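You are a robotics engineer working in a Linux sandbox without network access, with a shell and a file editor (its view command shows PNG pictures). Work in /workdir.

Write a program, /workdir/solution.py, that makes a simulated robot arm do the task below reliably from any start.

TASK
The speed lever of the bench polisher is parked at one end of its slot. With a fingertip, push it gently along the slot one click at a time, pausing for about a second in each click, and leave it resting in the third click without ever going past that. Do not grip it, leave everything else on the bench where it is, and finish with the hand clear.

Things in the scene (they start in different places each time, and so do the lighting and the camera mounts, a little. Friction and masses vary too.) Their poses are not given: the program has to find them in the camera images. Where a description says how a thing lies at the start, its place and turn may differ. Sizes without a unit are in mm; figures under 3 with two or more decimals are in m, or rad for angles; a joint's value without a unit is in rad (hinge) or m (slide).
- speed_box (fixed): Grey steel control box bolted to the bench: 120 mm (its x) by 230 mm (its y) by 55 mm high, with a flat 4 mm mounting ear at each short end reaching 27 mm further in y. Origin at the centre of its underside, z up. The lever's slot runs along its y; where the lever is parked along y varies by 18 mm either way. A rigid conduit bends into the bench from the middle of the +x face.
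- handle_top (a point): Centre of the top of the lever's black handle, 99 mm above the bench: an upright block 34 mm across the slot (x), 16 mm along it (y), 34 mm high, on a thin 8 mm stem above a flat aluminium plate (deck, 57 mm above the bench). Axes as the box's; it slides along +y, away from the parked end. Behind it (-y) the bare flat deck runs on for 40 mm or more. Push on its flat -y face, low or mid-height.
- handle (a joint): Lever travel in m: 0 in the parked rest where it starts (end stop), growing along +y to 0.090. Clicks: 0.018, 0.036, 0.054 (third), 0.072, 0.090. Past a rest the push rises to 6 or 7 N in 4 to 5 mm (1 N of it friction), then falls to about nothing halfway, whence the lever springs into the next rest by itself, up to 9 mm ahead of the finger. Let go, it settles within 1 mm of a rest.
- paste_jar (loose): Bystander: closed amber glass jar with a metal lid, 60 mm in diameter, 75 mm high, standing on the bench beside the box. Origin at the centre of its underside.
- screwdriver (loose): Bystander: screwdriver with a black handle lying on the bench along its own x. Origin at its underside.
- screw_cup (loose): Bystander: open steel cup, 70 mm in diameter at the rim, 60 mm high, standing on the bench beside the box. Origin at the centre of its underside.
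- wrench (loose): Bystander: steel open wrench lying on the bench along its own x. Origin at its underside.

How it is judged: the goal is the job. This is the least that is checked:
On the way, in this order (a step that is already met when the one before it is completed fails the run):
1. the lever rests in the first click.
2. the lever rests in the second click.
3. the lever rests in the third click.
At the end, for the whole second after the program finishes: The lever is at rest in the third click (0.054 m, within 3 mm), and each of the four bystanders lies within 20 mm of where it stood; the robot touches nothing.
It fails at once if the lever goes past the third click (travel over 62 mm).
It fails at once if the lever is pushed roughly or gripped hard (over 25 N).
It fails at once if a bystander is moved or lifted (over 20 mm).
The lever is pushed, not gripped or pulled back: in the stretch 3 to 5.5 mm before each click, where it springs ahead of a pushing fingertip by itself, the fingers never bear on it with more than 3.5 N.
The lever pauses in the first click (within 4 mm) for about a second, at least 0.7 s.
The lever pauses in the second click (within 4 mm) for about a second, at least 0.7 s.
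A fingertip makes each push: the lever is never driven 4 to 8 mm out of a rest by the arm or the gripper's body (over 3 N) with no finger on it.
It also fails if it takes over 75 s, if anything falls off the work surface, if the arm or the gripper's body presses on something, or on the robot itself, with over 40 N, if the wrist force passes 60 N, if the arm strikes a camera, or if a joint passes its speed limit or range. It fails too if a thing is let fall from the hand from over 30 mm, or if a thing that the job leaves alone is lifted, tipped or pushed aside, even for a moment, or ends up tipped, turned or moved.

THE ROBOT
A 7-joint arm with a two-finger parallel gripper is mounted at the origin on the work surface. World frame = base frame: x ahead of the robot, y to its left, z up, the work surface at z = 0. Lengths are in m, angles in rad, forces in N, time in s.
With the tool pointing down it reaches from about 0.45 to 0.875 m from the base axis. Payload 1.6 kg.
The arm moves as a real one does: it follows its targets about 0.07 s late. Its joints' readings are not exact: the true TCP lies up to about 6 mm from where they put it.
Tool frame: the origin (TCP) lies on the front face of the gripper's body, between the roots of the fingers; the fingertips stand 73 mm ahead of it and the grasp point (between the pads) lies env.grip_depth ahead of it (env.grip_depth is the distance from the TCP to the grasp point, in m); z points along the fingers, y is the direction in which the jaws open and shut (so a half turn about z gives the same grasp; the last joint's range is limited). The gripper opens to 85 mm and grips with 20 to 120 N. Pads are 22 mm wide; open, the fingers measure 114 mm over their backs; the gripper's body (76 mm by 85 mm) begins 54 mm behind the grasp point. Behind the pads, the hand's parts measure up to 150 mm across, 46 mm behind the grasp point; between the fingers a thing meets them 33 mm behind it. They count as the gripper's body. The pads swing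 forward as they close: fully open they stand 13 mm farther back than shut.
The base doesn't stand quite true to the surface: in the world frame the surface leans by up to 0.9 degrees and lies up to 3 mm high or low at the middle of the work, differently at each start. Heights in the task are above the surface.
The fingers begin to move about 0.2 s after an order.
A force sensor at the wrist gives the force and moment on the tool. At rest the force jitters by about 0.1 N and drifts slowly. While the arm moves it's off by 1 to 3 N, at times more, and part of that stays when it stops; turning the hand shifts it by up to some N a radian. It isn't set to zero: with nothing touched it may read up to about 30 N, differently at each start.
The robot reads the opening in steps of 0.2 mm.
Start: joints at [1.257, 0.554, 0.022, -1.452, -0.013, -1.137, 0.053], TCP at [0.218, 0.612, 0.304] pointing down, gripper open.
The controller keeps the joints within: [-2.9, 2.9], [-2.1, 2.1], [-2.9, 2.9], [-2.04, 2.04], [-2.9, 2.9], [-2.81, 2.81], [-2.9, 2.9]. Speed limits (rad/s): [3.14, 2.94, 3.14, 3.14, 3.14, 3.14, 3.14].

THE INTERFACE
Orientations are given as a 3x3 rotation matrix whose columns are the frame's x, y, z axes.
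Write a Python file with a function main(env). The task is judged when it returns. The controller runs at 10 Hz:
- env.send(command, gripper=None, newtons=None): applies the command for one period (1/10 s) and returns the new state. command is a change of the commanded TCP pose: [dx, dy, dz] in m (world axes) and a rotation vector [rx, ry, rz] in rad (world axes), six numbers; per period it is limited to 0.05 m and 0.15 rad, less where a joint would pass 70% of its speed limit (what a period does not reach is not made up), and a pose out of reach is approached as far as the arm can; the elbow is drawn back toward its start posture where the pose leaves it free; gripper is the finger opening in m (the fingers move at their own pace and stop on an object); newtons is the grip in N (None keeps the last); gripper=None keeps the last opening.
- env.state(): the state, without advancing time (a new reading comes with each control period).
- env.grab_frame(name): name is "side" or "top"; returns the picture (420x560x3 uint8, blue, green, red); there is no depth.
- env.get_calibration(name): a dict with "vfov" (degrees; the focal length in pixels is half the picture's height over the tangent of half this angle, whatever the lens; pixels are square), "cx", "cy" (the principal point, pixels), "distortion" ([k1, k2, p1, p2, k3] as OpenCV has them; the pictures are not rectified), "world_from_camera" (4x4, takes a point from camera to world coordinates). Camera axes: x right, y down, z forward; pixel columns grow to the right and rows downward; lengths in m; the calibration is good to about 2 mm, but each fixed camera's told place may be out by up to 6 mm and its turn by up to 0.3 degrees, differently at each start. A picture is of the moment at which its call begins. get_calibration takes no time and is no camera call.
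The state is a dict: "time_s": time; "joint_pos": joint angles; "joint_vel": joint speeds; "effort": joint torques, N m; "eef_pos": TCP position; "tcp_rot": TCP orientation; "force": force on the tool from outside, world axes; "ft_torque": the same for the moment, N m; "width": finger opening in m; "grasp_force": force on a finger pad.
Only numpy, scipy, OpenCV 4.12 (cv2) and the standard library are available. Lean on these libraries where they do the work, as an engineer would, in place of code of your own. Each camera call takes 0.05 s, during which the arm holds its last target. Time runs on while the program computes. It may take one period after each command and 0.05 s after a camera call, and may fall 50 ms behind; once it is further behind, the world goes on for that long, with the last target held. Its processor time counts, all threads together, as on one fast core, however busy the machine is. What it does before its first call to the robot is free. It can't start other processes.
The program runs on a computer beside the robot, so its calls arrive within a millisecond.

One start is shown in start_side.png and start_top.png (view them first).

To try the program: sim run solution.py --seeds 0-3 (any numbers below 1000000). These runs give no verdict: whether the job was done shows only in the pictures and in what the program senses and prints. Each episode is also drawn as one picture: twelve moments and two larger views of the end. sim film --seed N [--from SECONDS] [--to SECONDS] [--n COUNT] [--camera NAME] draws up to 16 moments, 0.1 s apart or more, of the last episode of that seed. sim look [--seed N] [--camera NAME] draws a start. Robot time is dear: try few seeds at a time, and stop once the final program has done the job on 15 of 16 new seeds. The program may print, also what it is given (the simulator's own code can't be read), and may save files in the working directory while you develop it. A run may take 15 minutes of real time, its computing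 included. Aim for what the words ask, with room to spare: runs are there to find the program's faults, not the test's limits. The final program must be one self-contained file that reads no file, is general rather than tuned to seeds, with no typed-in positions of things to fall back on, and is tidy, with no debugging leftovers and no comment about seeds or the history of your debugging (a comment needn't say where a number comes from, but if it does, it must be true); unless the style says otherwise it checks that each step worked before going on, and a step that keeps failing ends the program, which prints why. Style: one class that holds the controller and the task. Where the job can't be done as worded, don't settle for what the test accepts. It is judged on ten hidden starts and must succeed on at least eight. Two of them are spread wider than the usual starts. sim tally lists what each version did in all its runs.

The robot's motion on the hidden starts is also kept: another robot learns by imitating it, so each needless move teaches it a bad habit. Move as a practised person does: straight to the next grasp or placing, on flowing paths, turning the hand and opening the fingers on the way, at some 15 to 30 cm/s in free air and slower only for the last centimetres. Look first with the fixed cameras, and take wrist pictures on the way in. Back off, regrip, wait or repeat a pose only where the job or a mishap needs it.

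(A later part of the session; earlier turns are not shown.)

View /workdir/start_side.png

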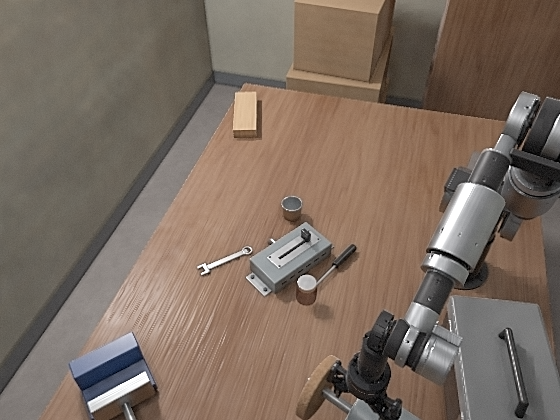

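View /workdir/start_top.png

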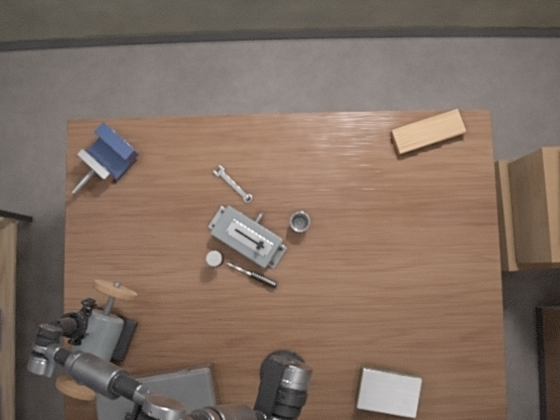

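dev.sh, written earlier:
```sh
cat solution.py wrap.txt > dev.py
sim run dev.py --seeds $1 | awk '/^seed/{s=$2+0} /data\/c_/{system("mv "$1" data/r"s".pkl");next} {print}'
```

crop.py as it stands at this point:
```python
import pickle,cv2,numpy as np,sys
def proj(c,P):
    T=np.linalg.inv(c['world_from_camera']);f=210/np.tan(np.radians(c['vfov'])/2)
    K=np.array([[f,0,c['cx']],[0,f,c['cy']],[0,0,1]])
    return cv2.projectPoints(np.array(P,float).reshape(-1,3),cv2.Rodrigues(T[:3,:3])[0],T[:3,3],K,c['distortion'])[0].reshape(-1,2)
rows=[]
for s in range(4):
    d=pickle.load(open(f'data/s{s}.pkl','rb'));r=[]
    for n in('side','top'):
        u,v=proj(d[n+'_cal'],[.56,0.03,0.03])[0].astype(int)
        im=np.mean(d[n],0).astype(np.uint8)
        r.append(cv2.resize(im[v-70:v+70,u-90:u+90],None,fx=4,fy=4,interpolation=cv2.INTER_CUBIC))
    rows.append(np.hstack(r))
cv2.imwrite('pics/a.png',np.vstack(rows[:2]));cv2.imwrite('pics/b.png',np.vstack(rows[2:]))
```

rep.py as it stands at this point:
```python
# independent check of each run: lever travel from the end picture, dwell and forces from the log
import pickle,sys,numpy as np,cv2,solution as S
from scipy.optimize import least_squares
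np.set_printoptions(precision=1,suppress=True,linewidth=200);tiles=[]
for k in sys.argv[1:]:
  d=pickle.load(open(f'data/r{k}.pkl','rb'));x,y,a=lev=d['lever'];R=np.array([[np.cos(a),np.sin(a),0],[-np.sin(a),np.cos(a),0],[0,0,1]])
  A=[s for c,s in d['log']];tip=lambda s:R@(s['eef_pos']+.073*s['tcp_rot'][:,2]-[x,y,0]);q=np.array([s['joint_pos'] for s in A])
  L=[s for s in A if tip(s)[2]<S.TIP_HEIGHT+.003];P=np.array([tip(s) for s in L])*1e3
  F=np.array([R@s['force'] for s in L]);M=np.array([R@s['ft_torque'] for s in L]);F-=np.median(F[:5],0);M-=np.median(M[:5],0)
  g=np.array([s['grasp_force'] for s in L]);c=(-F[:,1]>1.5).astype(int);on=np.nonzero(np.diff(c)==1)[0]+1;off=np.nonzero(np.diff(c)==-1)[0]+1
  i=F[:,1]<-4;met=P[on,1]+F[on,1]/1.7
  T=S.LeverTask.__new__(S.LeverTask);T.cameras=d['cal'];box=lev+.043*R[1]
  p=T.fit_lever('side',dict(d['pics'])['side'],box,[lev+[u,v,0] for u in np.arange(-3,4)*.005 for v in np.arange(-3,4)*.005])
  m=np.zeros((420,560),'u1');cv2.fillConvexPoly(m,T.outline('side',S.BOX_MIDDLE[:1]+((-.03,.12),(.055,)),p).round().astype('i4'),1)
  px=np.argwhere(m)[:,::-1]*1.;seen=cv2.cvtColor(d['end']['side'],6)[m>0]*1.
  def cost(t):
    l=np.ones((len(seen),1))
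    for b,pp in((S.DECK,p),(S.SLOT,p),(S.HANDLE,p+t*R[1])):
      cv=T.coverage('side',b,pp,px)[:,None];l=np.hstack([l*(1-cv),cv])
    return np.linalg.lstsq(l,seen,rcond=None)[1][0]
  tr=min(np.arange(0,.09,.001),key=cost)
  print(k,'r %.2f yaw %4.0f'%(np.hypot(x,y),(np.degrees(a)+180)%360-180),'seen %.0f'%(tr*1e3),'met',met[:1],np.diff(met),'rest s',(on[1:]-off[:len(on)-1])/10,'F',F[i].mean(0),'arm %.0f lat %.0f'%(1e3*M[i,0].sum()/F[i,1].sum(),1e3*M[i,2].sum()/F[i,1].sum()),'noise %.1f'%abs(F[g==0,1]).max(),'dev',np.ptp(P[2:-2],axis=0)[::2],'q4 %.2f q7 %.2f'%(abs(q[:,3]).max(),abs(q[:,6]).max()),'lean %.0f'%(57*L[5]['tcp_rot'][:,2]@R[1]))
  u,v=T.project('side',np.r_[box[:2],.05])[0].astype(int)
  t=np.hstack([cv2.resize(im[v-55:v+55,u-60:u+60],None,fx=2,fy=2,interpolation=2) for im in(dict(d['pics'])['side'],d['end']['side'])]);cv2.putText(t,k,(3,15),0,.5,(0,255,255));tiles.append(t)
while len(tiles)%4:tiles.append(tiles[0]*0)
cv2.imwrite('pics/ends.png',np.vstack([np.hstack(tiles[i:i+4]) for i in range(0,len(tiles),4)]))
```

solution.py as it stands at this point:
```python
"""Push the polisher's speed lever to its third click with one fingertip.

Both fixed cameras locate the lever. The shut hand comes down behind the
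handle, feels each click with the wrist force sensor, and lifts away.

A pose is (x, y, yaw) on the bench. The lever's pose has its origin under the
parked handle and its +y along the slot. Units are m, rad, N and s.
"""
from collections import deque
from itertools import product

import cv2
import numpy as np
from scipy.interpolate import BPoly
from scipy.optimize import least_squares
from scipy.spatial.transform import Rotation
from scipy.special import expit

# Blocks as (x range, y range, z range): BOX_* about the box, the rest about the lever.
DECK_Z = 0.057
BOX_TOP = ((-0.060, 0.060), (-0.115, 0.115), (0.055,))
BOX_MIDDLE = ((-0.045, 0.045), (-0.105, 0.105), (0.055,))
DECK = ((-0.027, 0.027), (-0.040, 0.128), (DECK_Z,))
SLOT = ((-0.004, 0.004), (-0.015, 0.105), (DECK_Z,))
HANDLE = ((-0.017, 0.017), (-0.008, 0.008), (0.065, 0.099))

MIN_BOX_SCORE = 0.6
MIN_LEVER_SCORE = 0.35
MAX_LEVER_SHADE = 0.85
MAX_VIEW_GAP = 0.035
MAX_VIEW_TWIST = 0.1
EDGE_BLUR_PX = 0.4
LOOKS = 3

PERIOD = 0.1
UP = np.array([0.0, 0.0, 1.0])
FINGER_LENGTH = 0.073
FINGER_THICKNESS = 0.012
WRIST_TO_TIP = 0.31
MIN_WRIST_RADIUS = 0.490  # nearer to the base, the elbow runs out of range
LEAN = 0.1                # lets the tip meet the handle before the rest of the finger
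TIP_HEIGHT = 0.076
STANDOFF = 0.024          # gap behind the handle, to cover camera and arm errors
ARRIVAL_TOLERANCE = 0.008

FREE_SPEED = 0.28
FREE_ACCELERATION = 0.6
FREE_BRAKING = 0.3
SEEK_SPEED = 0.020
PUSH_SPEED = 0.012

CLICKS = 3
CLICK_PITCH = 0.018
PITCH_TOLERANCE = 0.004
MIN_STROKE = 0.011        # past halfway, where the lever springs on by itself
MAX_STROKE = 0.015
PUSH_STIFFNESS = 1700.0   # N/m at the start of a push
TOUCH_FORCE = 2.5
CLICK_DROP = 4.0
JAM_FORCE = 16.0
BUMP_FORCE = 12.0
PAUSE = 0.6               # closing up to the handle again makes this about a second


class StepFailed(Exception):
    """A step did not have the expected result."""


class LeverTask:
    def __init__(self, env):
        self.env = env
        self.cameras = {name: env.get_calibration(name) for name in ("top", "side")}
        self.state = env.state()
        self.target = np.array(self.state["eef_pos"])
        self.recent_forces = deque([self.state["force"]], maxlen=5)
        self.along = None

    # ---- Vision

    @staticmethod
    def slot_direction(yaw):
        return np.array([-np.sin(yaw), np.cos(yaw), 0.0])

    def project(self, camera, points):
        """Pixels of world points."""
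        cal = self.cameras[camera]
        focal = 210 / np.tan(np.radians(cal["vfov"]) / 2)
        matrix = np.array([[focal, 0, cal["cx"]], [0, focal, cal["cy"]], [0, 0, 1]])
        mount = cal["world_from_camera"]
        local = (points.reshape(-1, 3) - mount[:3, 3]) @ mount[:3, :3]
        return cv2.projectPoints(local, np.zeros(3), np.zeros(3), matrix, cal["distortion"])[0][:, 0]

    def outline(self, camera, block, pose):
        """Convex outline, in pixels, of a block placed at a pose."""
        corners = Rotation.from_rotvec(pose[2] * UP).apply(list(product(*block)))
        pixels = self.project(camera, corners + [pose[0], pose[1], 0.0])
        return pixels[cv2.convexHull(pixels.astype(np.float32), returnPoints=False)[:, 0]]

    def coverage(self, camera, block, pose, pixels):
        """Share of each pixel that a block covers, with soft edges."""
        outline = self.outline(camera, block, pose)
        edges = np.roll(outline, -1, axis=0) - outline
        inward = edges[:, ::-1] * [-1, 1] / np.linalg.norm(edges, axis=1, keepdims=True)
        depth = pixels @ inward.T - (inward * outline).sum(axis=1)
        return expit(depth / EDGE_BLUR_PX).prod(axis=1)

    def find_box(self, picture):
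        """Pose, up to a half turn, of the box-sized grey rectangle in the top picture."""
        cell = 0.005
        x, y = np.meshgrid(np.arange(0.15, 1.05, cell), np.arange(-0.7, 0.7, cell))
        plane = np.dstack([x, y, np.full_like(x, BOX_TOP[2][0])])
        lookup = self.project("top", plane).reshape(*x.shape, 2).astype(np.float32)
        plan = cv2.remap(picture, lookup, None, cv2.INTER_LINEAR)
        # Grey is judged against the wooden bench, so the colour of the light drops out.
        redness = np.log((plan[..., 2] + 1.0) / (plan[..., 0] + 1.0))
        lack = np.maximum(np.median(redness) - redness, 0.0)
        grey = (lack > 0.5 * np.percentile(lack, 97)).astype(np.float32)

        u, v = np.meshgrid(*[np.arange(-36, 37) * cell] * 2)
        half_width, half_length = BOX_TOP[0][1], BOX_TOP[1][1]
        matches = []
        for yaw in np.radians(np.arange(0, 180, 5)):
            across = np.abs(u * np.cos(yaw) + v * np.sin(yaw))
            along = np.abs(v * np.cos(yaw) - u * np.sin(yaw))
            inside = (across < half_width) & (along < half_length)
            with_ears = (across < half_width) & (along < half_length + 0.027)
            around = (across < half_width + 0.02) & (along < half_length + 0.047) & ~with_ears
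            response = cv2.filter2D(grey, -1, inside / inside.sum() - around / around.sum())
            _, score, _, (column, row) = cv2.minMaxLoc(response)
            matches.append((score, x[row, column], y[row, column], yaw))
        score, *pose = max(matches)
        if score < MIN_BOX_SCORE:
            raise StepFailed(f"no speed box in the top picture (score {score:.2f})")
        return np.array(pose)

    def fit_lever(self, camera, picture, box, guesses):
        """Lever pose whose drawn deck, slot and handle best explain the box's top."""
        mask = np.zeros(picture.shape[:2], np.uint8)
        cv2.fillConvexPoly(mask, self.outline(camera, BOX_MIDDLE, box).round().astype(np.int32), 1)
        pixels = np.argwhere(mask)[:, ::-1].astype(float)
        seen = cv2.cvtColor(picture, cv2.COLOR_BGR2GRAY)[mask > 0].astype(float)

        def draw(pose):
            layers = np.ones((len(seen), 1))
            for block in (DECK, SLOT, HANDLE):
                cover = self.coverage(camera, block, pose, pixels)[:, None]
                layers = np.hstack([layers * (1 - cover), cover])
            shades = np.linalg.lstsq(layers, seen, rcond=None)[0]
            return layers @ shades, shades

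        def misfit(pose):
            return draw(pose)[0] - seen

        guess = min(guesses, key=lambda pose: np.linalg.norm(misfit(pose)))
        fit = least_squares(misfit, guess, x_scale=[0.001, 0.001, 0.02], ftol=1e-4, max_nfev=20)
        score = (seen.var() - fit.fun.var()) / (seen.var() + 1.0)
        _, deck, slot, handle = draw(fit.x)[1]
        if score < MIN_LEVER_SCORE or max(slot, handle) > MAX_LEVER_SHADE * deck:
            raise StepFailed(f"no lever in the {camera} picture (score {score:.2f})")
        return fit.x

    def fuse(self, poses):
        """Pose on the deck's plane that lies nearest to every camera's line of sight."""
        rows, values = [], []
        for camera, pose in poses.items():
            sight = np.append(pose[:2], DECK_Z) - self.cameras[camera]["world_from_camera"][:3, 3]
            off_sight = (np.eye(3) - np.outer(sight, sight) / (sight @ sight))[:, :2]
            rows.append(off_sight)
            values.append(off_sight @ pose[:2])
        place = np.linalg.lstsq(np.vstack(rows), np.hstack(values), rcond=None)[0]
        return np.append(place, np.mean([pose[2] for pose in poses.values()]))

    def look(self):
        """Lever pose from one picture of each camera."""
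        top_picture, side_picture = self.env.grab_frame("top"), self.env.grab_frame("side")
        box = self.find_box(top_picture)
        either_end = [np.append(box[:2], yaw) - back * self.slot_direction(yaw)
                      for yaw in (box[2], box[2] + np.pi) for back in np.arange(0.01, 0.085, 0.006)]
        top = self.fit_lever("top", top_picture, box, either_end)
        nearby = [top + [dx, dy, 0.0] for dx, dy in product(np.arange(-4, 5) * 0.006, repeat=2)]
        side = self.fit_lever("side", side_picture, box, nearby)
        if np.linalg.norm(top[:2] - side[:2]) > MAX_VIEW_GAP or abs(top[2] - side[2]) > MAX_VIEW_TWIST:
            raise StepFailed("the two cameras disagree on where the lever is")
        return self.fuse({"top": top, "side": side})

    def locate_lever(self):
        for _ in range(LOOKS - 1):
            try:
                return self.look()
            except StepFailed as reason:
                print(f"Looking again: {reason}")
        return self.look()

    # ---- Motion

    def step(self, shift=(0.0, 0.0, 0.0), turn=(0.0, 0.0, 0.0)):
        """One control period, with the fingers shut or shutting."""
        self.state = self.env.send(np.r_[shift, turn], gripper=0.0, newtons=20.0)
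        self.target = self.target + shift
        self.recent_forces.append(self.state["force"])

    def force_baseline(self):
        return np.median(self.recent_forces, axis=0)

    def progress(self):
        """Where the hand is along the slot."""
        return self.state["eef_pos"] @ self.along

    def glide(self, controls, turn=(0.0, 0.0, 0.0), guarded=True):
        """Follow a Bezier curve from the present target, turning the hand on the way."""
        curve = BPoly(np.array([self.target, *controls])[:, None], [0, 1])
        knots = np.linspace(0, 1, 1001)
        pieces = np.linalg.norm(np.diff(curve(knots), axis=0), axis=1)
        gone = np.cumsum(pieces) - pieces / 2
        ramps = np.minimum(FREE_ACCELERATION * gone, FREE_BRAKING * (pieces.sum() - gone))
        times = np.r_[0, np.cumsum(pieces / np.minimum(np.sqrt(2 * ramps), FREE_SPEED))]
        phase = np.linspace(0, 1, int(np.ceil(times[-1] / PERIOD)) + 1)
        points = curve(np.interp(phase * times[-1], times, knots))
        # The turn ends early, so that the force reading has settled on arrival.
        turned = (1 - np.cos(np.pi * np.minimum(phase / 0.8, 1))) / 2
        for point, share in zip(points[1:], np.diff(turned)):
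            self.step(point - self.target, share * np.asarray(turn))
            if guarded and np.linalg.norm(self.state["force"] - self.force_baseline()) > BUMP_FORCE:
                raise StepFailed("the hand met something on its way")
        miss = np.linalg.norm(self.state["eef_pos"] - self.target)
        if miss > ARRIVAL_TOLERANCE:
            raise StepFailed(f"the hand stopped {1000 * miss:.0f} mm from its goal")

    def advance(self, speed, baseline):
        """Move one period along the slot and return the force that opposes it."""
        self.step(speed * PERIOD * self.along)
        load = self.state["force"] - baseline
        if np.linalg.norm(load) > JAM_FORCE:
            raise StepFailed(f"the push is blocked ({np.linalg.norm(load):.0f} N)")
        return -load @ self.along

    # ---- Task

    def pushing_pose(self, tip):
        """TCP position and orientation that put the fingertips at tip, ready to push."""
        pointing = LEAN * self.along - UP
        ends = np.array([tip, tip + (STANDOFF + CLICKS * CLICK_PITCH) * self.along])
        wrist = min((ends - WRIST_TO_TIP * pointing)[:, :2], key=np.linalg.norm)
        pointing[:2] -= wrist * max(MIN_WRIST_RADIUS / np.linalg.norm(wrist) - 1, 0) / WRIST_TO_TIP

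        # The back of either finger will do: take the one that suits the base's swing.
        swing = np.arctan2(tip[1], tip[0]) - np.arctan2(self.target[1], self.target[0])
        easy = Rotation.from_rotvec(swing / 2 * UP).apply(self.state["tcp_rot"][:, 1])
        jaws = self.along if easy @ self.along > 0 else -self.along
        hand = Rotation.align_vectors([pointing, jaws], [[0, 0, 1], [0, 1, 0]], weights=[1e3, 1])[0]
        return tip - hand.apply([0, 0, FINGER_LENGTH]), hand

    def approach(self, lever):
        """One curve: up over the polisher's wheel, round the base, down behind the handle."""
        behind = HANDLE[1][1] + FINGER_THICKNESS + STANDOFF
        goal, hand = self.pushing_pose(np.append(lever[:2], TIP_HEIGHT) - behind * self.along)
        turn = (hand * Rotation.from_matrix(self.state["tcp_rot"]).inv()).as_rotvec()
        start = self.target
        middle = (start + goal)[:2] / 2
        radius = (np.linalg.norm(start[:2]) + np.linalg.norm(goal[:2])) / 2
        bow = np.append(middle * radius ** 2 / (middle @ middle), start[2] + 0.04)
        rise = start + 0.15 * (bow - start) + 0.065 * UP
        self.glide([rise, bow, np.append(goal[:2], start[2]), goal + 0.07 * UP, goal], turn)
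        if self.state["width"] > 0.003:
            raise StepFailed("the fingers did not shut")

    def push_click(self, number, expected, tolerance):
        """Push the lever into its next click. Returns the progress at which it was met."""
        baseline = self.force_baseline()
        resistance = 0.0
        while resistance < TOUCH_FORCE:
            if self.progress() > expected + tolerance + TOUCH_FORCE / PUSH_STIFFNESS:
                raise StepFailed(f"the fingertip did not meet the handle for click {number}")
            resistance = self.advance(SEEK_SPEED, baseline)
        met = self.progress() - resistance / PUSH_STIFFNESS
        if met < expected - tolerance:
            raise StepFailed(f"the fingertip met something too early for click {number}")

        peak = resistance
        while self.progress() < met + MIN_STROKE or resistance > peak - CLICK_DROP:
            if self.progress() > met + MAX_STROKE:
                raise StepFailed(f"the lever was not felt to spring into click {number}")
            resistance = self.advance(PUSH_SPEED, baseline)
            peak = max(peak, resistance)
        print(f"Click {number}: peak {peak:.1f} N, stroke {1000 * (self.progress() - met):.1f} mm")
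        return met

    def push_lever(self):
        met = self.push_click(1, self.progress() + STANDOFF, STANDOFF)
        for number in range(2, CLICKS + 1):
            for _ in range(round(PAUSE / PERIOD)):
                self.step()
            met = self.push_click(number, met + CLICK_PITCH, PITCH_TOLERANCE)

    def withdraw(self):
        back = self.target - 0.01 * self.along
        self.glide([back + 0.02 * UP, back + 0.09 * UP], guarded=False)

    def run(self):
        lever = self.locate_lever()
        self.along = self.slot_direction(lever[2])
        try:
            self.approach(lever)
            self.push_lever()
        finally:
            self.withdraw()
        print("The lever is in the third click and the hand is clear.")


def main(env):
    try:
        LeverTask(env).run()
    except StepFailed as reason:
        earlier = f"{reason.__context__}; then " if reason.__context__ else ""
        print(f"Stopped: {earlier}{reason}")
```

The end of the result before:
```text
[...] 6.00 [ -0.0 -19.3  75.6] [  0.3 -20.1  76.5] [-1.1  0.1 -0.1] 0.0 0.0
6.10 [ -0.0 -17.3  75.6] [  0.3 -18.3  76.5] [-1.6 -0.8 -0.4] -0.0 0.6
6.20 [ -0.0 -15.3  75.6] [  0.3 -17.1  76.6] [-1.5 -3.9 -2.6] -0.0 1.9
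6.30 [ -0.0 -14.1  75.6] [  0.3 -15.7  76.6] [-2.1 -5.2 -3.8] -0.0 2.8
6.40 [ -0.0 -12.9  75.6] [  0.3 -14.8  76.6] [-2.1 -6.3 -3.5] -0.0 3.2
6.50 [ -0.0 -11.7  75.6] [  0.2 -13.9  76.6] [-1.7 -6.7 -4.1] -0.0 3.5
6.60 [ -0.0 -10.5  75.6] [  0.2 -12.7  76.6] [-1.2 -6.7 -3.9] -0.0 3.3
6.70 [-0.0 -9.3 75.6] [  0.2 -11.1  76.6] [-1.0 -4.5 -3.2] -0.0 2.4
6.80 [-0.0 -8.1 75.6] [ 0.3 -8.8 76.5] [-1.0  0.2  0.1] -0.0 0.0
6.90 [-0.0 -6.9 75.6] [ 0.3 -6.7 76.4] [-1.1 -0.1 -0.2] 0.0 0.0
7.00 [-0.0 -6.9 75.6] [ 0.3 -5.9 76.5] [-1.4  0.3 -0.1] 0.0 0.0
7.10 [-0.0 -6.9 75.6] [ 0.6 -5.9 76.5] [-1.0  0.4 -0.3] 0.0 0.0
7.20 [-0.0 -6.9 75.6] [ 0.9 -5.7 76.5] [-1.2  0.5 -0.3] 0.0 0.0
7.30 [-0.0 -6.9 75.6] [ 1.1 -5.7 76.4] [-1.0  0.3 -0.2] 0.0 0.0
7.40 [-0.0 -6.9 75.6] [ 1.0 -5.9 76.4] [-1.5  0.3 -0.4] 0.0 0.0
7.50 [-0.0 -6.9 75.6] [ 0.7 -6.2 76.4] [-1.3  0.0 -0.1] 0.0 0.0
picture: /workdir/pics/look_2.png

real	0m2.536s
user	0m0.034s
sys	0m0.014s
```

```bash
cd /workdir; python3 - <<'E'
s=open('solution.py').read()
def rep(a,b):
    global s
    assert a in s,a
    s=s.replace(a,b)
rep("while self.progress() < met + MIN_STROKE or","while self.target @ self.along < met + MIN_STROKE or")
rep('''        print(f"Click {number}''','''        for _ in range(round(PAUSE / PERIOD)):
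            self.step()
        print(f"Click {number}''')
rep('''            for _ in range(round(PAUSE / PERIOD)):
                self.step()
            met =''','''            met =''')
rep("Push the lever into its next click. Returns the progress at which it was met.","Push the lever into its next click and pause. Returns where the hand met it.")
rep('''/ WRIST_TO_TIP

''','''/ WRIST_TO_TIP
        # If reach makes the finger overhang the handle, meet its top edge nearer the tip.
        overhang = max(-pointing @ self.along, 0.0)
        tip = tip + overhang * (0.02 * UP - 0.025 * self.along)

''')
open('solution.py','w').write(s)
E
cat > scan.py <<'E'
import subprocess,pickle,cv2,numpy as np,os,solution as S
d=pickle.load(open('data/s0.pkl','rb'));T=S.LeverTask.__new__(S.LeverTask);T.cameras={'top':d['top_cal']};o=[]
for s in range(200,350):
    f=subprocess.run(f'sim look --seed {s} --camera top',shell=True,capture_output=True,text=True).stdout.split()[-1];im=cv2.imread(f)
    try:
        b=T.find_box(im);p=T.fit_lever('top',im,b,[np.append(b[:2],y)-k*T.slot_direction(y) for y in(b[2],b[2]+np.pi) for k in np.arange(.01,.085,.006)])
        a=T.slot_direction(p[2])[:2];t=p[:2]-.044*a;o.append((s,*p[:2],(np.degrees(p[2])+180)%360-180,np.hypot(*t),a@t/np.hypot(*t)))
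    except S.StepFailed as e:print(s,f,e)
np.set_printoptions(precision=2,suppress=True);o=np.array(o);print(len(o))
print(o[np.argsort((o[:,4]-.49)*np.maximum(o[:,5],0))[:4]])
for c in(2,3,4):print(o[np.argsort(o[:,c])[[0,1,-2,-1]]])
E
python3 scan.py
```

```text
150
[[290.     0.41  -0.15 -80.09   0.4    0.84]
 [267.     0.46  -0.01 -75.46   0.42   0.95]
 [254.     0.47   0.01 -72.66   0.43   0.95]
 [245.     0.43  -0.1  -59.66   0.41   0.68]]
[[263.     0.61  -0.29   5.02   0.7   -0.56]
 [237.     0.67  -0.28  35.22   0.76  -0.86]
 [258.     0.56   0.21 -66.47   0.56   1.  ]
 [339.     0.62   0.21  54.58   0.68  -0.62]]
[[249.     0.61   0.15 -82.56   0.58   0.99]
 [259.     0.62   0.1  -82.35   0.58   1.  ]
 [304.     0.61   0.06  72.98   0.66  -0.93]
 [243.     0.7    0.14  75.47   0.75  -0.91]]
[[290.     0.41  -0.15 -80.09   0.4    0.84]
 [245.     0.43  -0.1  -59.66   0.41   0.68]
 [284.     0.71  -0.1   72.35   0.76  -0.99]
 [237.     0.67  -0.28  35.22   0.76  -0.86]]
```

```bash
cd /workdir; bash dev.sh 290,267,237,258,243,339 | grep -v drawn; python3 rep.py 290 267 237 258 243 339; cp $(ls -t pics/film_*_290.png | head -1) pics/a.png
```

View /workdir/pics/a.png

```text
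seed 290: ran (13.31 s, 0.11 s of it while the program computed)
  peaks (forces smoothed over 0.04 s; joint_speed as a share of its limit): {'wrist_N': 8.45, 'joint_speed': 0.28}
  printed:
    Click 1: peak 7.3 N, stroke 12.7 mm
    Click 2: peak 7.2 N, stroke 12.3 mm
    Click 3: peak 6.9 N, stroke 12.4 mm
    The lever is in the third click and the hand is clear.
seed 267: ran (12.65 s, 0.15 s of it while the program computed)
  peaks (forces smoothed over 0.04 s; joint_speed as a share of its limit): {'wrist_N': 7.79, 'joint_speed': 0.29}
  printed:
    Click 1: peak 6.8 N, stroke 12.0 mm
    Click 2: peak 7.0 N, stroke 12.4 mm
    Click 3: peak 7.0 N, stroke 12.3 mm
    The lever is in the third click and the hand is clear.
seed 237: ran (13.44 s, 0.14 s of it while the program computed)
  peaks (forces smoothed over 0.04 s; joint_speed as a share of its limit): {'wrist_N': 7.78, 'joint_speed': 0.13}
  printed:
    Click 1: peak 7.0 N, stroke 12.1 mm
    Click 2: peak 7.0 N, stroke 13.0 mm
    Click 3: peak 7.0 N, stroke 11.7 mm
    The lever is in the third click and the hand is clear.
seed 258: ran (11.67 s, 0.17 s of it while the program computed)
  peaks (forces smoothed over 0.04 s; joint_speed as a share of its limit): {'wrist_N': 9.28, 'joint_speed': 0.29}
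  printed:
    Click 1: peak 6.9 N, stroke 11.5 mm
    Click 2: peak 7.1 N, stroke 12.5 mm
    Click 3: peak 6.9 N, stroke 12.1 mm
    The lever is in the third click and the hand is clear.
seed 243: ran (12.26 s, 0.16 s of it while the program computed)
  peaks (forces smoothed over 0.04 s; joint_speed as a share of its limit): {'wrist_N': 7.88, 'joint_speed': 0.15}
  printed:
    Click 1: peak 7.2 N, stroke 11.8 mm
    Click 2: peak 6.4 N, stroke 11.6 mm
    Click 3: peak 7.0 N, stroke 11.6 mm
    The lever is in the third click and the hand is clear.
seed 339: ran (11.72 s, 0.23 s of it while the program computed)
  peaks (forces smoothed over 0.04 s; joint_speed as a share of its limit): {'wrist_N': 7.86, 'joint_speed': 0.13}
  printed:
    Click 1: peak 7.0 N, stroke 12.3 mm
    Click 2: peak 7.4 N, stroke 12.9 mm
    Click 3: peak 6.8 N, stroke 12.5 mm
    The lever is in the third click and the hand is clear.
6 run
numpy/_core/fromnumeric.py:3860: RuntimeWarning: Mean of empty slice.
  return _methods._mean(a, axis=axis, dtype=dtype,
numpy/_core/_methods.py:144: RuntimeWarning: invalid value encountered in scalar divide
  ret = ret.dtype.type(ret / rcount)
Traceback (most recent call last):
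  File "/workdir/rep.py", line 10, in <module>
    g=np.array([s['grasp_force'] for s in L]);c=(-F[:,1]>1.5).astype(int);on=np.nonzero(np.diff(c)==1)[0]+1;off=np.nonzero(np.diff(c)==-1)[0]+1
                                                  ~^^^^^
IndexError: too many indices for array: array is 1-dimensional, but 2 were indexed
```

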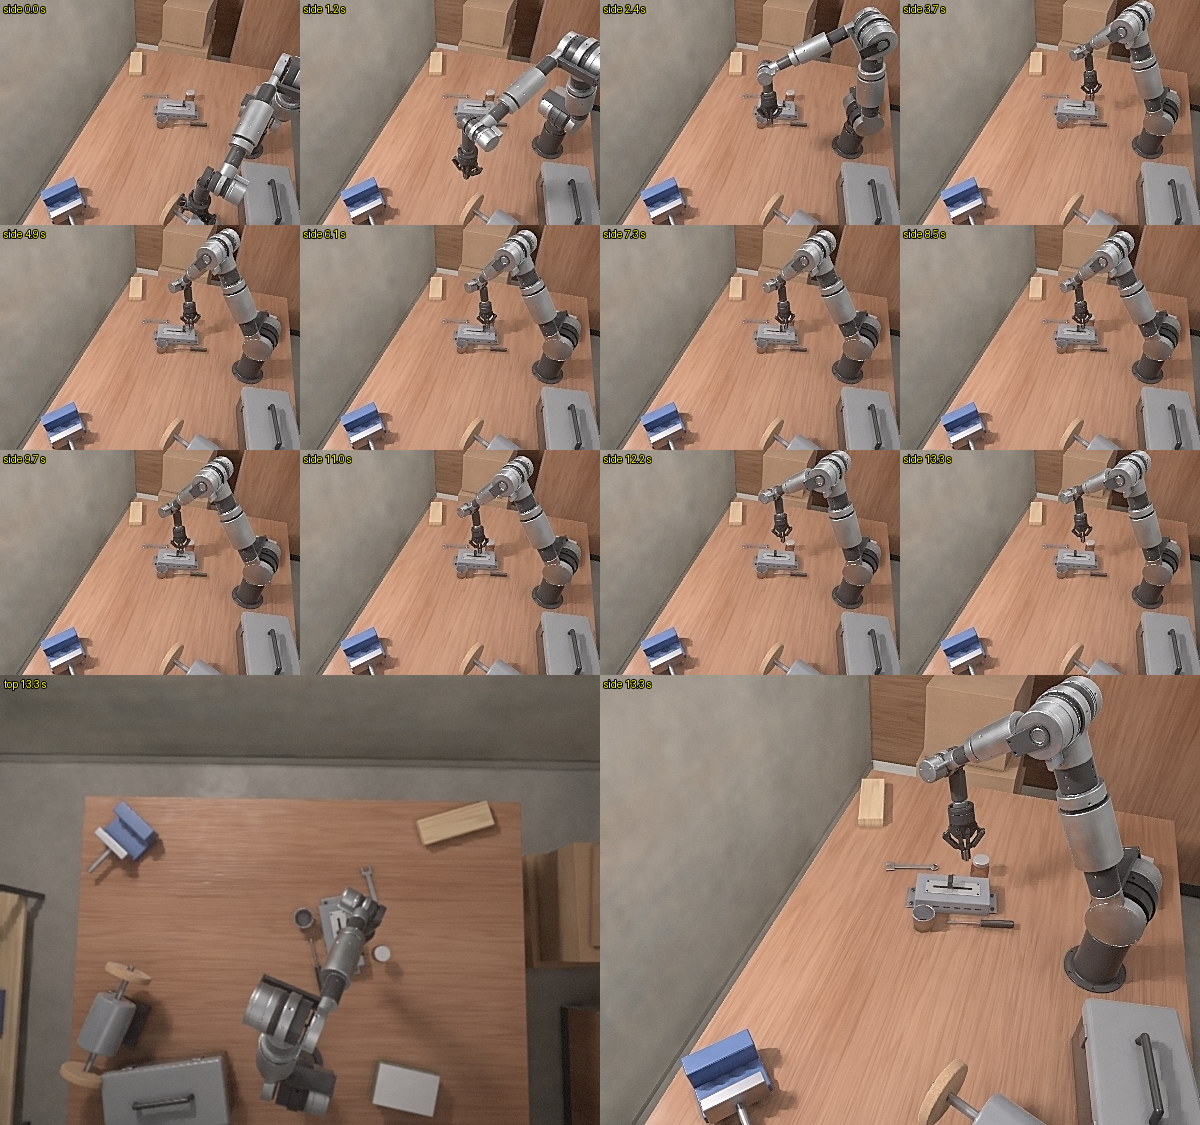

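```bash
cd /workdir; sed -i 's/L=\[s for s in A if tip(s)\[2\]<S.TIP_HEIGHT+.003\]/z0=min(tip(s)[2] for s in A);L=[s for s in A if tip(s)[2]<z0+.003]/' rep.py
bash dev.sh 400-405 | grep -v drawn; sim run solution.py --seeds 406-409; python3 rep.py 290 267 237 258 243 339 $(seq 400 405); sim tally
python3 -c "
import cv2,glob,numpy as np
cv2.imwrite('pics/b.png',np.hstack([cv2.resize(cv2.imread(glob.glob(f'pics/film_*_{s}.png')[0])[780:1060,780:1030],None,fx=2,fy=2,interpolation=2) for s in range(406,410)]))"; sed -n '15,65p;175,300p' solution.py
```

View /workdir/pics/ends.png

View /workdir/pics/b.png

```text
seed 400: ran (12.76 s, 0.16 s of it while the program computed)
  peaks (forces smoothed over 0.04 s; joint_speed as a share of its limit): {'wrist_N': 6.95, 'joint_speed': 0.15}
  printed:
    Click 1: peak 7.3 N, stroke 12.2 mm
    Click 2: peak 7.3 N, stroke 12.6 mm
    Click 3: peak 7.2 N, stroke 12.5 mm
    The lever is in the third click and the hand is clear.
seed 401: ran (12.41 s, 0.21 s of it while the program computed)
  peaks (forces smoothed over 0.04 s; joint_speed as a share of its limit): {'wrist_N': 10.43, 'joint_speed': 0.16}
  printed:
    Click 1: peak 7.6 N, stroke 12.2 mm
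    Click 2: peak 6.8 N, stroke 12.7 mm
    Click 3: peak 7.0 N, stroke 12.7 mm
    The lever is in the third click and the hand is clear.
seed 402: ran (11.89 s, 0.19 s of it while the program computed)
  peaks (forces smoothed over 0.04 s; joint_speed as a share of its limit): {'wrist_N': 7.21, 'joint_speed': 0.15}
  printed:
    Click 1: peak 6.9 N, stroke 12.7 mm
    Click 2: peak 6.8 N, stroke 11.8 mm
    Click 3: peak 7.4 N, stroke 12.5 mm
    The lever is in the third click and the hand is clear.
seed 403: ran (12.57 s, 0.17 s of it while the program computed)
  peaks (forces smoothed over 0.04 s; joint_speed as a share of its limit): {'wrist_N': 7.71, 'joint_speed': 0.13}
  printed:
    Click 1: peak 7.7 N, stroke 12.2 mm
    Click 2: peak 6.9 N, stroke 12.9 mm
    Click 3: peak 7.0 N, stroke 12.0 mm
    The lever is in the third click and the hand is clear.
seed 404: ran (12.83 s, 0.13 s of it while the program computed)
  peaks (forces smoothed over 0.04 s; joint_speed as a share of its limit): {'wrist_N': 7.77, 'joint_speed': 0.16}
  printed:
    Click 1: peak 7.3 N, stroke 12.9 mm
    Click 2: peak 7.2 N, stroke 11.9 mm
    Click 3: peak 7.0 N, stroke 12.4 mm
    The lever is in the third click and the hand is clear.
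seed 405: ran (13.3 s, 0.1 s of it while the program computed)
  peaks (forces smoothed over 0.04 s; joint_speed as a share of its limit): {'wrist_N': 8.22, 'joint_speed': 0.14}
  printed:
    Click 1: peak 7.7 N, stroke 12.1 mm
    Click 2: peak 6.9 N, stroke 12.0 mm
    Click 3: peak 7.3 N, stroke 12.4 mm
    The lever is in the third click and the hand is clear.
6 run
seed 406: ran (13.87 s, 0.17 s of it while the program computed)
  peaks (forces smoothed over 0.04 s; joint_speed as a share of its limit): {'wrist_N': 7.54, 'joint_speed': 0.13}
  printed:
    Click 1: peak 7.2 N, stroke 12.5 mm
    Click 2: peak 7.1 N, stroke 13.0 mm
    Click 3: peak 7.0 N, stroke 14.2 mm
    The lever is in the third click and the hand is clear.
seed 407: ran (13.35 s, 0.15 s of it while the program computed)
  peaks (forces smoothed over 0.04 s; joint_speed as a share of its limit): {'wrist_N': 7.21, 'joint_speed': 0.18}
  printed:
    Click 1: peak 7.1 N, stroke 12.1 mm
    Click 2: peak 7.0 N, stroke 12.4 mm
    Click 3: peak 7.1 N, stroke 12.1 mm
    The lever is in the third click and the hand is clear.
seed 408: ran (12.57 s, 0.17 s of it while the program computed)
  peaks (forces smoothed over 0.04 s; joint_speed as a share of its limit): {'wrist_N': 10.68, 'joint_speed': 0.16}
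  printed:
    Click 1: peak 7.4 N, stroke 12.4 mm
    Click 2: peak 7.0 N, stroke 12.5 mm
    Click 3: peak 7.2 N, stroke 11.9 mm
    The lever is in the third click and the hand is clear.
seed 409: ran (13.17 s, 0.17 s of it while the program computed)
  peaks (forces smoothed over 0.04 s; joint_speed as a share of its limit): {'wrist_N': 8.06, 'joint_speed': 0.13}
  printed:
    Click 1: peak 7.1 N, stroke 12.0 mm
    Click 2: peak 6.9 N, stroke 12.6 mm
    Click 3: peak 7.2 N, stroke 11.4 mm
    The lever is in the third click and the hand is clear.
seed 406 drawn, picture: /workdir/pics/film_50_406.png
seed 407 drawn, picture: /workdir/pics/film_50_407.png
seed 408 drawn, picture: /workdir/pics/film_50_408.png
seed 409 drawn, picture: /workdir/pics/film_50_409.png
4 run
290 r 0.43 yaw  -79 seen 53 met [-17.3] [17.8 18.1] rest s [1.1 1.1] F [ 1.3 -5.9  1.5] arm 173 lat -41 noise 0.8 dev [1.2 1.1] q4 1.99 q7 2.43 lean -11
267 r 0.44 yaw  -73 seen 53 met [-21.1] [17.9 18.2] rest s [1.1 1.1] F [ 0.5 -6.2  1.5] arm 170 lat -25 noise 0.6 dev [1.5 0.9] q4 2.01 q7 2.07 lean -15
237 r 0.71 yaw   37 seen 56 met [-24.4] [17.8 18.1] rest s [1.1 1.1] F [-0.9 -6.  -2.1] arm 188 lat -4 noise 0.6 dev [2.7 1.6] q4 1.45 q7 1.02 lean 6
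258 r 0.60 yaw  -65 seen 54 met [-20.] [17.8 17.7] rest s [1.1 1.1] F [ 0.2 -6.1  5.3] arm 152 lat 5 noise 0.6 dev [1.3 0.6] q4 1.93 q7 1.61 lean 6
243 r 0.68 yaw   77 seen 53 met [-20.1] [18.3 17.8] rest s [1.1 1.1] F [-0.  -5.8 -2.7] arm 202 lat 1 noise 0.4 dev [2.1 1.5] q4 1.48 q7 1.13 lean 6
339 r 0.64 yaw   55 seen 55 met [-26.7] [18.3 17.9] rest s [1.1 1. ] F [-0.4 -6.3 -1.9] arm 178 lat -4 noise 0.8 dev [1.7 1.1] q4 1.60 q7 0.69 lean 6
400 r 0.58 yaw    8 seen 54 met [-13.3] [18.1 17.9] rest s [1.1 1.1] F [-0.2 -6.1 -0.1] arm 178 lat -2 noise 0.8 dev [0.2 0.7] q4 1.77 q7 0.28 lean 6
401 r 0.61 yaw  -24 seen 54 met [-17.2] [18.1 17.2] rest s [1.1 1. ] F [-1.  -6.1  6.1] arm 152 lat -3 noise 0.6 dev [1.8 1.4] q4 1.76 q7 0.58 lean 6
402 r 0.51 yaw    9 seen 54 met [-21.9] [18.5 17.9] rest s [1.2 1.1] F [-0.6 -5.8  0.5] arm 180 lat -1 noise 0.6 dev [0.9 0.3] q4 1.91 q7 0.22 lean 6
403 r 0.71 yaw   63 seen 54 met [-18.8] [18.2 17.7] rest s [1. 1.] F [-0.2 -6.1 -2.1] arm 191 lat 1 noise 0.5 dev [2.3 1.5] q4 1.45 q7 0.90 lean 6
404 r 0.47 yaw   24 seen 54 met [-20.8] [17.9 17.7] rest s [1.2 1. ] F [-1.5 -6.2 -1.8] arm 185 lat -20 noise 0.7 dev [0.8 0.7] q4 1.96 q7 0.89 lean 8
405 r 0.59 yaw   50 seen 53 met [-18.3] [18.3 17.8] rest s [1.1 1. ] F [-1.8 -6.  -3.2] arm 199 lat -7 noise 0.4 dev [2.4 1.2] q4 1.74 q7 1.23 lean 6
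version 1, cap.py: 4 runs, on seeds 0-3; peak wrist force 0 N, highest fall 0 mm, largest shift of a thing to be left alone 0 mm
version 2, cap.py: 16 runs, on seeds 4-19; peak wrist force 0 N, highest fall 0 mm, largest shift of a thing to be left alone 0 mm
version 3, dev.py: 1 runs, on seeds 0; peak wrist force 10 N, highest fall 0 mm, largest shift of a thing to be left alone 0 mm
version 4, dev.py: 1 runs, on seeds 0; peak wrist force 10 N, highest fall 0 mm, largest shift of a thing to be left alone 0 mm
version 5, dev.py: 4 runs, on seeds 1,11,14,16; peak wrist force 10 N, highest fall 0 mm, largest shift of a thing to be left alone 0 mm
version 6, dev.py: 8 runs, on seeds 100-107; peak wrist force 9 N, highest fall 0 mm, largest shift of a thing to be left alone 0 mm
version 7, dev.py: 12 runs, on seeds 237,243,258,267,290,339,400-405; peak wrist force 10 N, highest fall 0 mm, largest shift of a thing to be left alone 0 mm
version 8, solution.py as it stands: 4 runs, on seeds 406-409; peak wrist force 11 N, highest fall 0 mm, largest shift of a thing to be left alone 0 mm
from scipy.optimize import least_squares
from scipy.spatial.transform import Rotation
from scipy.special import expit

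# Blocks as (x range, y range, z range): BOX_* about the box, the rest about the lever.
DECK_Z = 0.057
BOX_TOP = ((-0.060, 0.060), (-0.115, 0.115), (0.055,))
BOX_MIDDLE = ((-0.045, 0.045), (-0.105, 0.105), (0.055,))
DECK = ((-0.027, 0.027), (-0.040, 0.128), (DECK_Z,))
SLOT = ((-0.004, 0.004), (-0.015, 0.105), (DECK_Z,))
HANDLE = ((-0.017, 0.017), (-0.008, 0.008), (0.065, 0.099))

MIN_BOX_SCORE = 0.6
MIN_LEVER_SCORE = 0.35
MAX_LEVER_SHADE = 0.85
MAX_VIEW_GAP = 0.035
MAX_VIEW_TWIST = 0.1
EDGE_BLUR_PX = 0.4
LOOKS = 3

PERIOD = 0.1
UP = np.array([0.0, 0.0, 1.0])
FINGER_LENGTH = 0.073
FINGER_THICKNESS = 0.012
WRIST_TO_TIP = 0.31
MIN_WRIST_RADIUS = 0.490  # nearer to the base, the elbow runs out of range
LEAN = 0.1                # lets the tip meet the handle before the rest of the finger
TIP_HEIGHT = 0.076
STANDOFF = 0.024          # gap behind the handle, to cover camera and arm errors
ARRIVAL_TOLERANCE = 0.008

FREE_SPEED = 0.28
FREE_ACCELERATION = 0.6
FREE_BRAKING = 0.3
SEEK_SPEED = 0.020
PUSH_SPEED = 0.012

CLICKS = 3
CLICK_PITCH = 0.018
PITCH_TOLERANCE = 0.004
MIN_STROKE = 0.011        # past halfway, where the lever springs on by itself
MAX_STROKE = 0.015
PUSH_STIFFNESS = 1700.0   # N/m at the start of a push
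TOUCH_FORCE = 2.5
CLICK_DROP = 4.0
JAM_FORCE = 16.0
BUMP_FORCE = 12.0
PAUSE = 0.6               # closing up to the handle again makes this about a second


class StepFailed(Exception):
        top_picture, side_picture = self.env.grab_frame("top"), self.env.grab_frame("side")
        box = self.find_box(top_picture)
        either_end = [np.append(box[:2], yaw) - back * self.slot_direction(yaw)
                      for yaw in (box[2], box[2] + np.pi) for back in np.arange(0.01, 0.085, 0.006)]
        top = self.fit_lever("top", top_picture, box, either_end)
        nearby = [top + [dx, dy, 0.0] for dx, dy in product(np.arange(-4, 5) * 0.006, repeat=2)]
        side = self.fit_lever("side", side_picture, box, nearby)
        if np.linalg.norm(top[:2] - side[:2]) > MAX_VIEW_GAP or abs(top[2] - side[2]) > MAX_VIEW_TWIST:
            raise StepFailed("the two cameras disagree on where the lever is")
        return self.fuse({"top": top, "side": side})

    def locate_lever(self):
        for _ in range(LOOKS - 1):
            try:
                return self.look()
            except StepFailed as reason:
                print(f"Looking again: {reason}")
        return self.look()

    # ---- Motion

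    def step(self, shift=(0.0, 0.0, 0.0), turn=(0.0, 0.0, 0.0)):
        """One control period, with the fingers shut or shutting."""
        self.state = self.env.send(np.r_[shift, turn], gripper=0.0, newtons=20.0)
        self.target = self.target + shift
        self.recent_forces.append(self.state["force"])

    def force_baseline(self):
        return np.median(self.recent_forces, axis=0)

    def progress(self):
        """Where the hand is along the slot."""
        return self.state["eef_pos"] @ self.along

    def glide(self, controls, turn=(0.0, 0.0, 0.0), guarded=True):
        """Follow a Bezier curve from the present target, turning the hand on the way."""
        curve = BPoly(np.array([self.target, *controls])[:, None], [0, 1])
        knots = np.linspace(0, 1, 1001)
        pieces = np.linalg.norm(np.diff(curve(knots), axis=0), axis=1)
        gone = np.cumsum(pieces) - pieces / 2
        ramps = np.minimum(FREE_ACCELERATION * gone, FREE_BRAKING * (pieces.sum() - gone))
        times = np.r_[0, np.cumsum(pieces / np.minimum(np.sqrt(2 * ramps), FREE_SPEED))]
        phase = np.linspace(0, 1, int(np.ceil(times[-1] / PERIOD)) + 1)
        points = curve(np.interp(phase * times[-1], times, knots))
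        # The turn ends early, so that the force reading has settled on arrival.
        turned = (1 - np.cos(np.pi * np.minimum(phase / 0.8, 1))) / 2
        for point, share in zip(points[1:], np.diff(turned)):
            self.step(point - self.target, share * np.asarray(turn))
            if guarded and np.linalg.norm(self.state["force"] - self.force_baseline()) > BUMP_FORCE:
                raise StepFailed("the hand met something on its way")
        miss = np.linalg.norm(self.state["eef_pos"] - self.target)
        if miss > ARRIVAL_TOLERANCE:
            raise StepFailed(f"the hand stopped {1000 * miss:.0f} mm from its goal")

    def advance(self, speed, baseline):
        """Move one period along the slot and return the force that opposes it."""
        self.step(speed * PERIOD * self.along)
        load = self.state["force"] - baseline
        if np.linalg.norm(load) > JAM_FORCE:
            raise StepFailed(f"the push is blocked ({np.linalg.norm(load):.0f} N)")
        return -load @ self.along

    # ---- Task

    def pushing_pose(self, tip):
        """TCP position and orientation that put the fingertips at tip, ready to push."""
        pointing = LEAN * self.along - UP
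        ends = np.array([tip, tip + (STANDOFF + CLICKS * CLICK_PITCH) * self.along])
        wrist = min((ends - WRIST_TO_TIP * pointing)[:, :2], key=np.linalg.norm)
        pointing[:2] -= wrist * max(MIN_WRIST_RADIUS / np.linalg.norm(wrist) - 1, 0) / WRIST_TO_TIP
        # If reach makes the finger overhang the handle, meet its top edge nearer the tip.
        overhang = max(-pointing @ self.along, 0.0)
        tip = tip + overhang * (0.02 * UP - 0.025 * self.along)

        # The back of either finger will do: take the one that suits the base's swing.
        swing = np.arctan2(tip[1], tip[0]) - np.arctan2(self.target[1], self.target[0])
        easy = Rotation.from_rotvec(swing / 2 * UP).apply(self.state["tcp_rot"][:, 1])
        jaws = self.along if easy @ self.along > 0 else -self.along
        hand = Rotation.align_vectors([pointing, jaws], [[0, 0, 1], [0, 1, 0]], weights=[1e3, 1])[0]
        return tip - hand.apply([0, 0, FINGER_LENGTH]), hand

    def approach(self, lever):
        """One curve: up over the polisher's wheel, round the base, down behind the handle."""
        behind = HANDLE[1][1] + FINGER_THICKNESS + STANDOFF
        goal, hand = self.pushing_pose(np.append(lever[:2], TIP_HEIGHT) - behind * self.along)
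        turn = (hand * Rotation.from_matrix(self.state["tcp_rot"]).inv()).as_rotvec()
        start = self.target
        middle = (start + goal)[:2] / 2
        radius = (np.linalg.norm(start[:2]) + np.linalg.norm(goal[:2])) / 2
        bow = np.append(middle * radius ** 2 / (middle @ middle), start[2] + 0.04)
        rise = start + 0.15 * (bow - start) + 0.065 * UP
        self.glide([rise, bow, np.append(goal[:2], start[2]), goal + 0.07 * UP, goal], turn)
        if self.state["width"] > 0.003:
            raise StepFailed("the fingers did not shut")

    def push_click(self, number, expected, tolerance):
        """Push the lever into its next click and pause. Returns where the hand met it."""
        baseline = self.force_baseline()
        resistance = 0.0
        while resistance < TOUCH_FORCE:
            if self.progress() > expected + tolerance + TOUCH_FORCE / PUSH_STIFFNESS:
                raise StepFailed(f"the fingertip did not meet the handle for click {number}")
            resistance = self.advance(SEEK_SPEED, baseline)
        met = self.progress() - resistance / PUSH_STIFFNESS
        if met < expected - tolerance:
            raise StepFailed(f"the fingertip met something too early for click {number}")

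        peak = resistance
        while self.target @ self.along < met + MIN_STROKE or resistance > peak - CLICK_DROP:
            if self.progress() > met + MAX_STROKE:
                raise StepFailed(f"the lever was not felt to spring into click {number}")
            resistance = self.advance(PUSH_SPEED, baseline)
            peak = max(peak, resistance)
        for _ in range(round(PAUSE / PERIOD)):
            self.step()
        print(f"Click {number}: peak {peak:.1f} N, stroke {1000 * (self.progress() - met):.1f} mm")
        return met

    def push_lever(self):
        met = self.push_click(1, self.progress() + STANDOFF, STANDOFF)
        for number in range(2, CLICKS + 1):
            met = self.push_click(number, met + CLICK_PITCH, PITCH_TOLERANCE)

    def withdraw(self):
        back = self.target - 0.01 * self.along
        self.glide([back + 0.02 * UP, back + 0.09 * UP], guarded=False)
```

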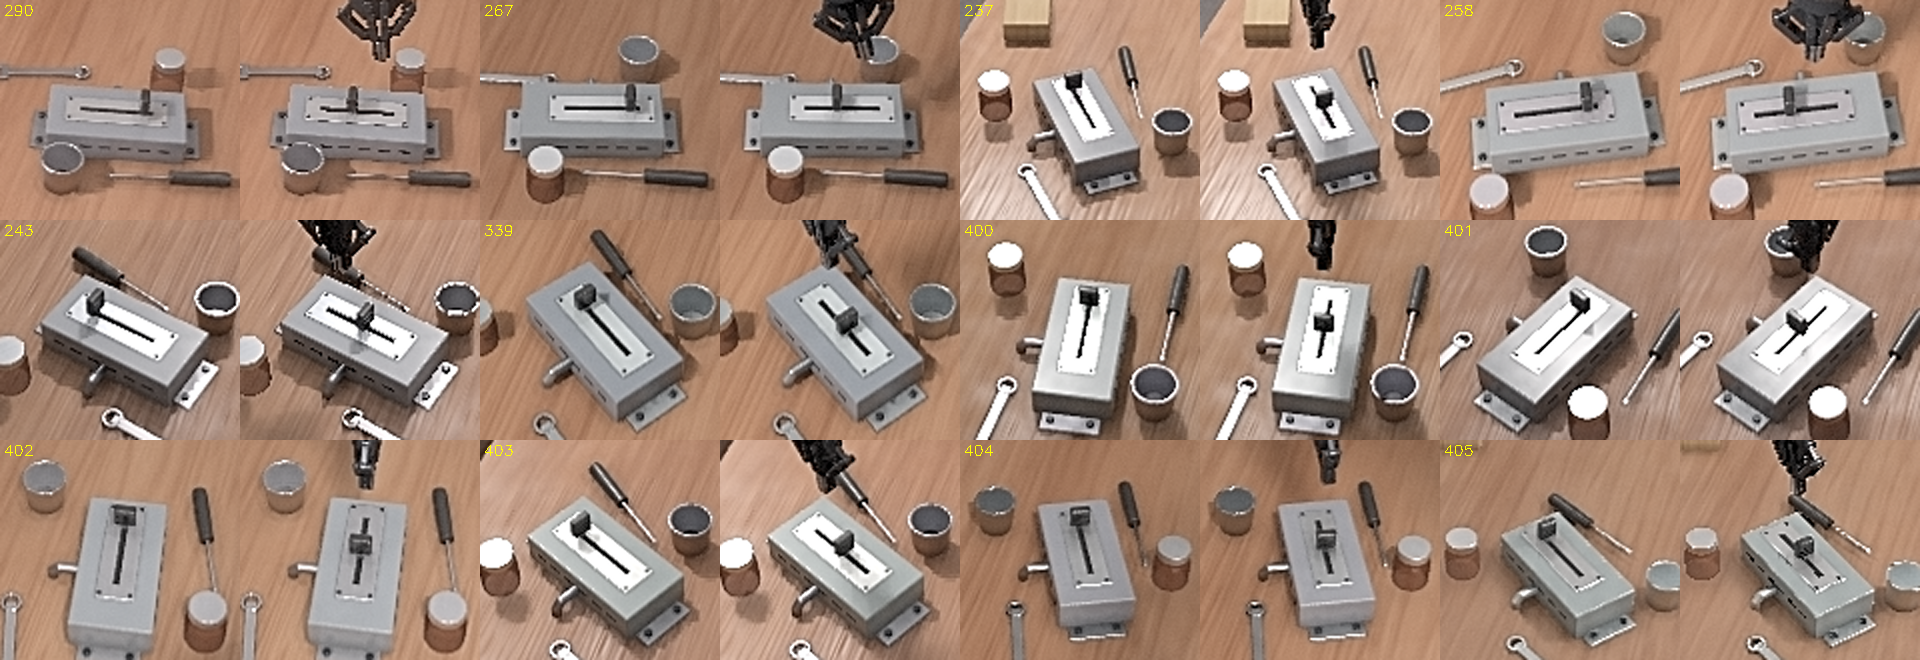

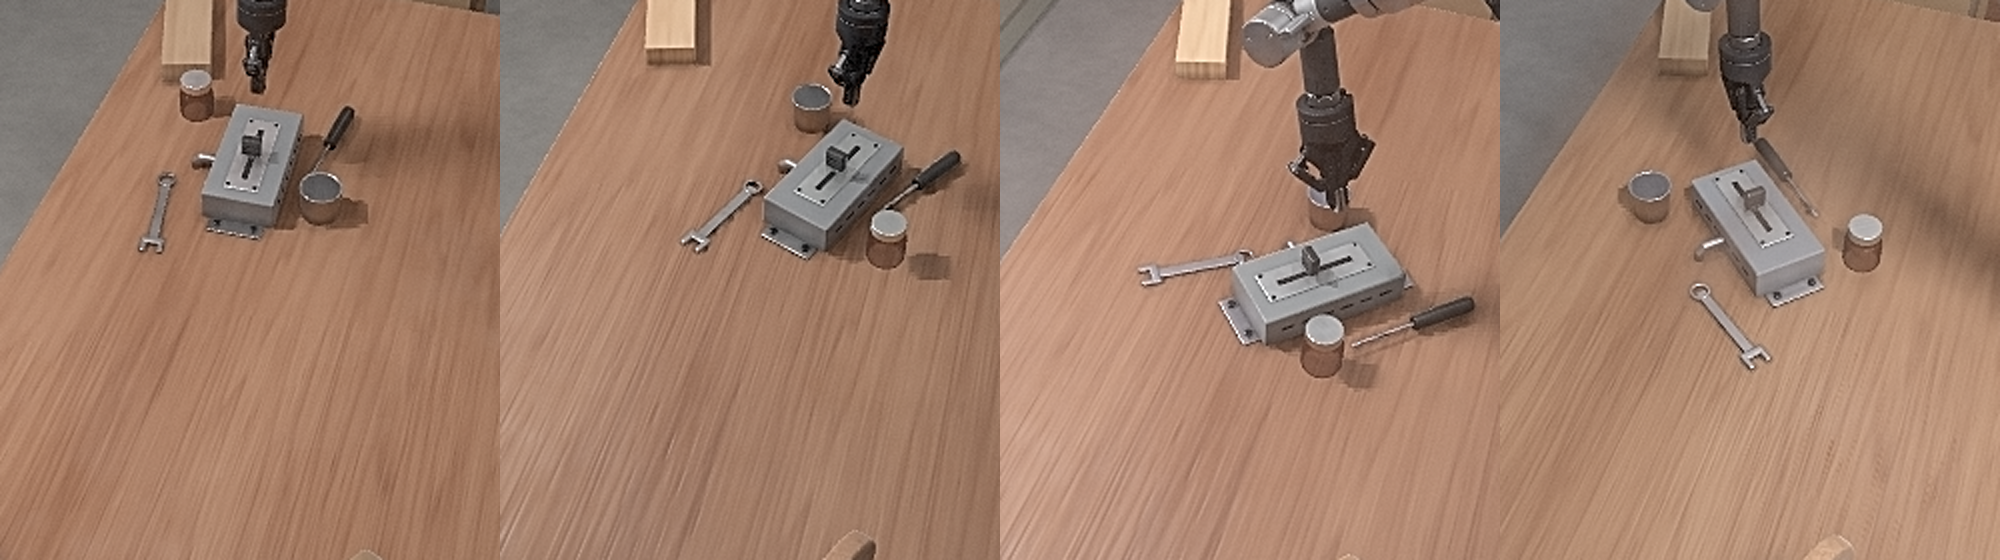

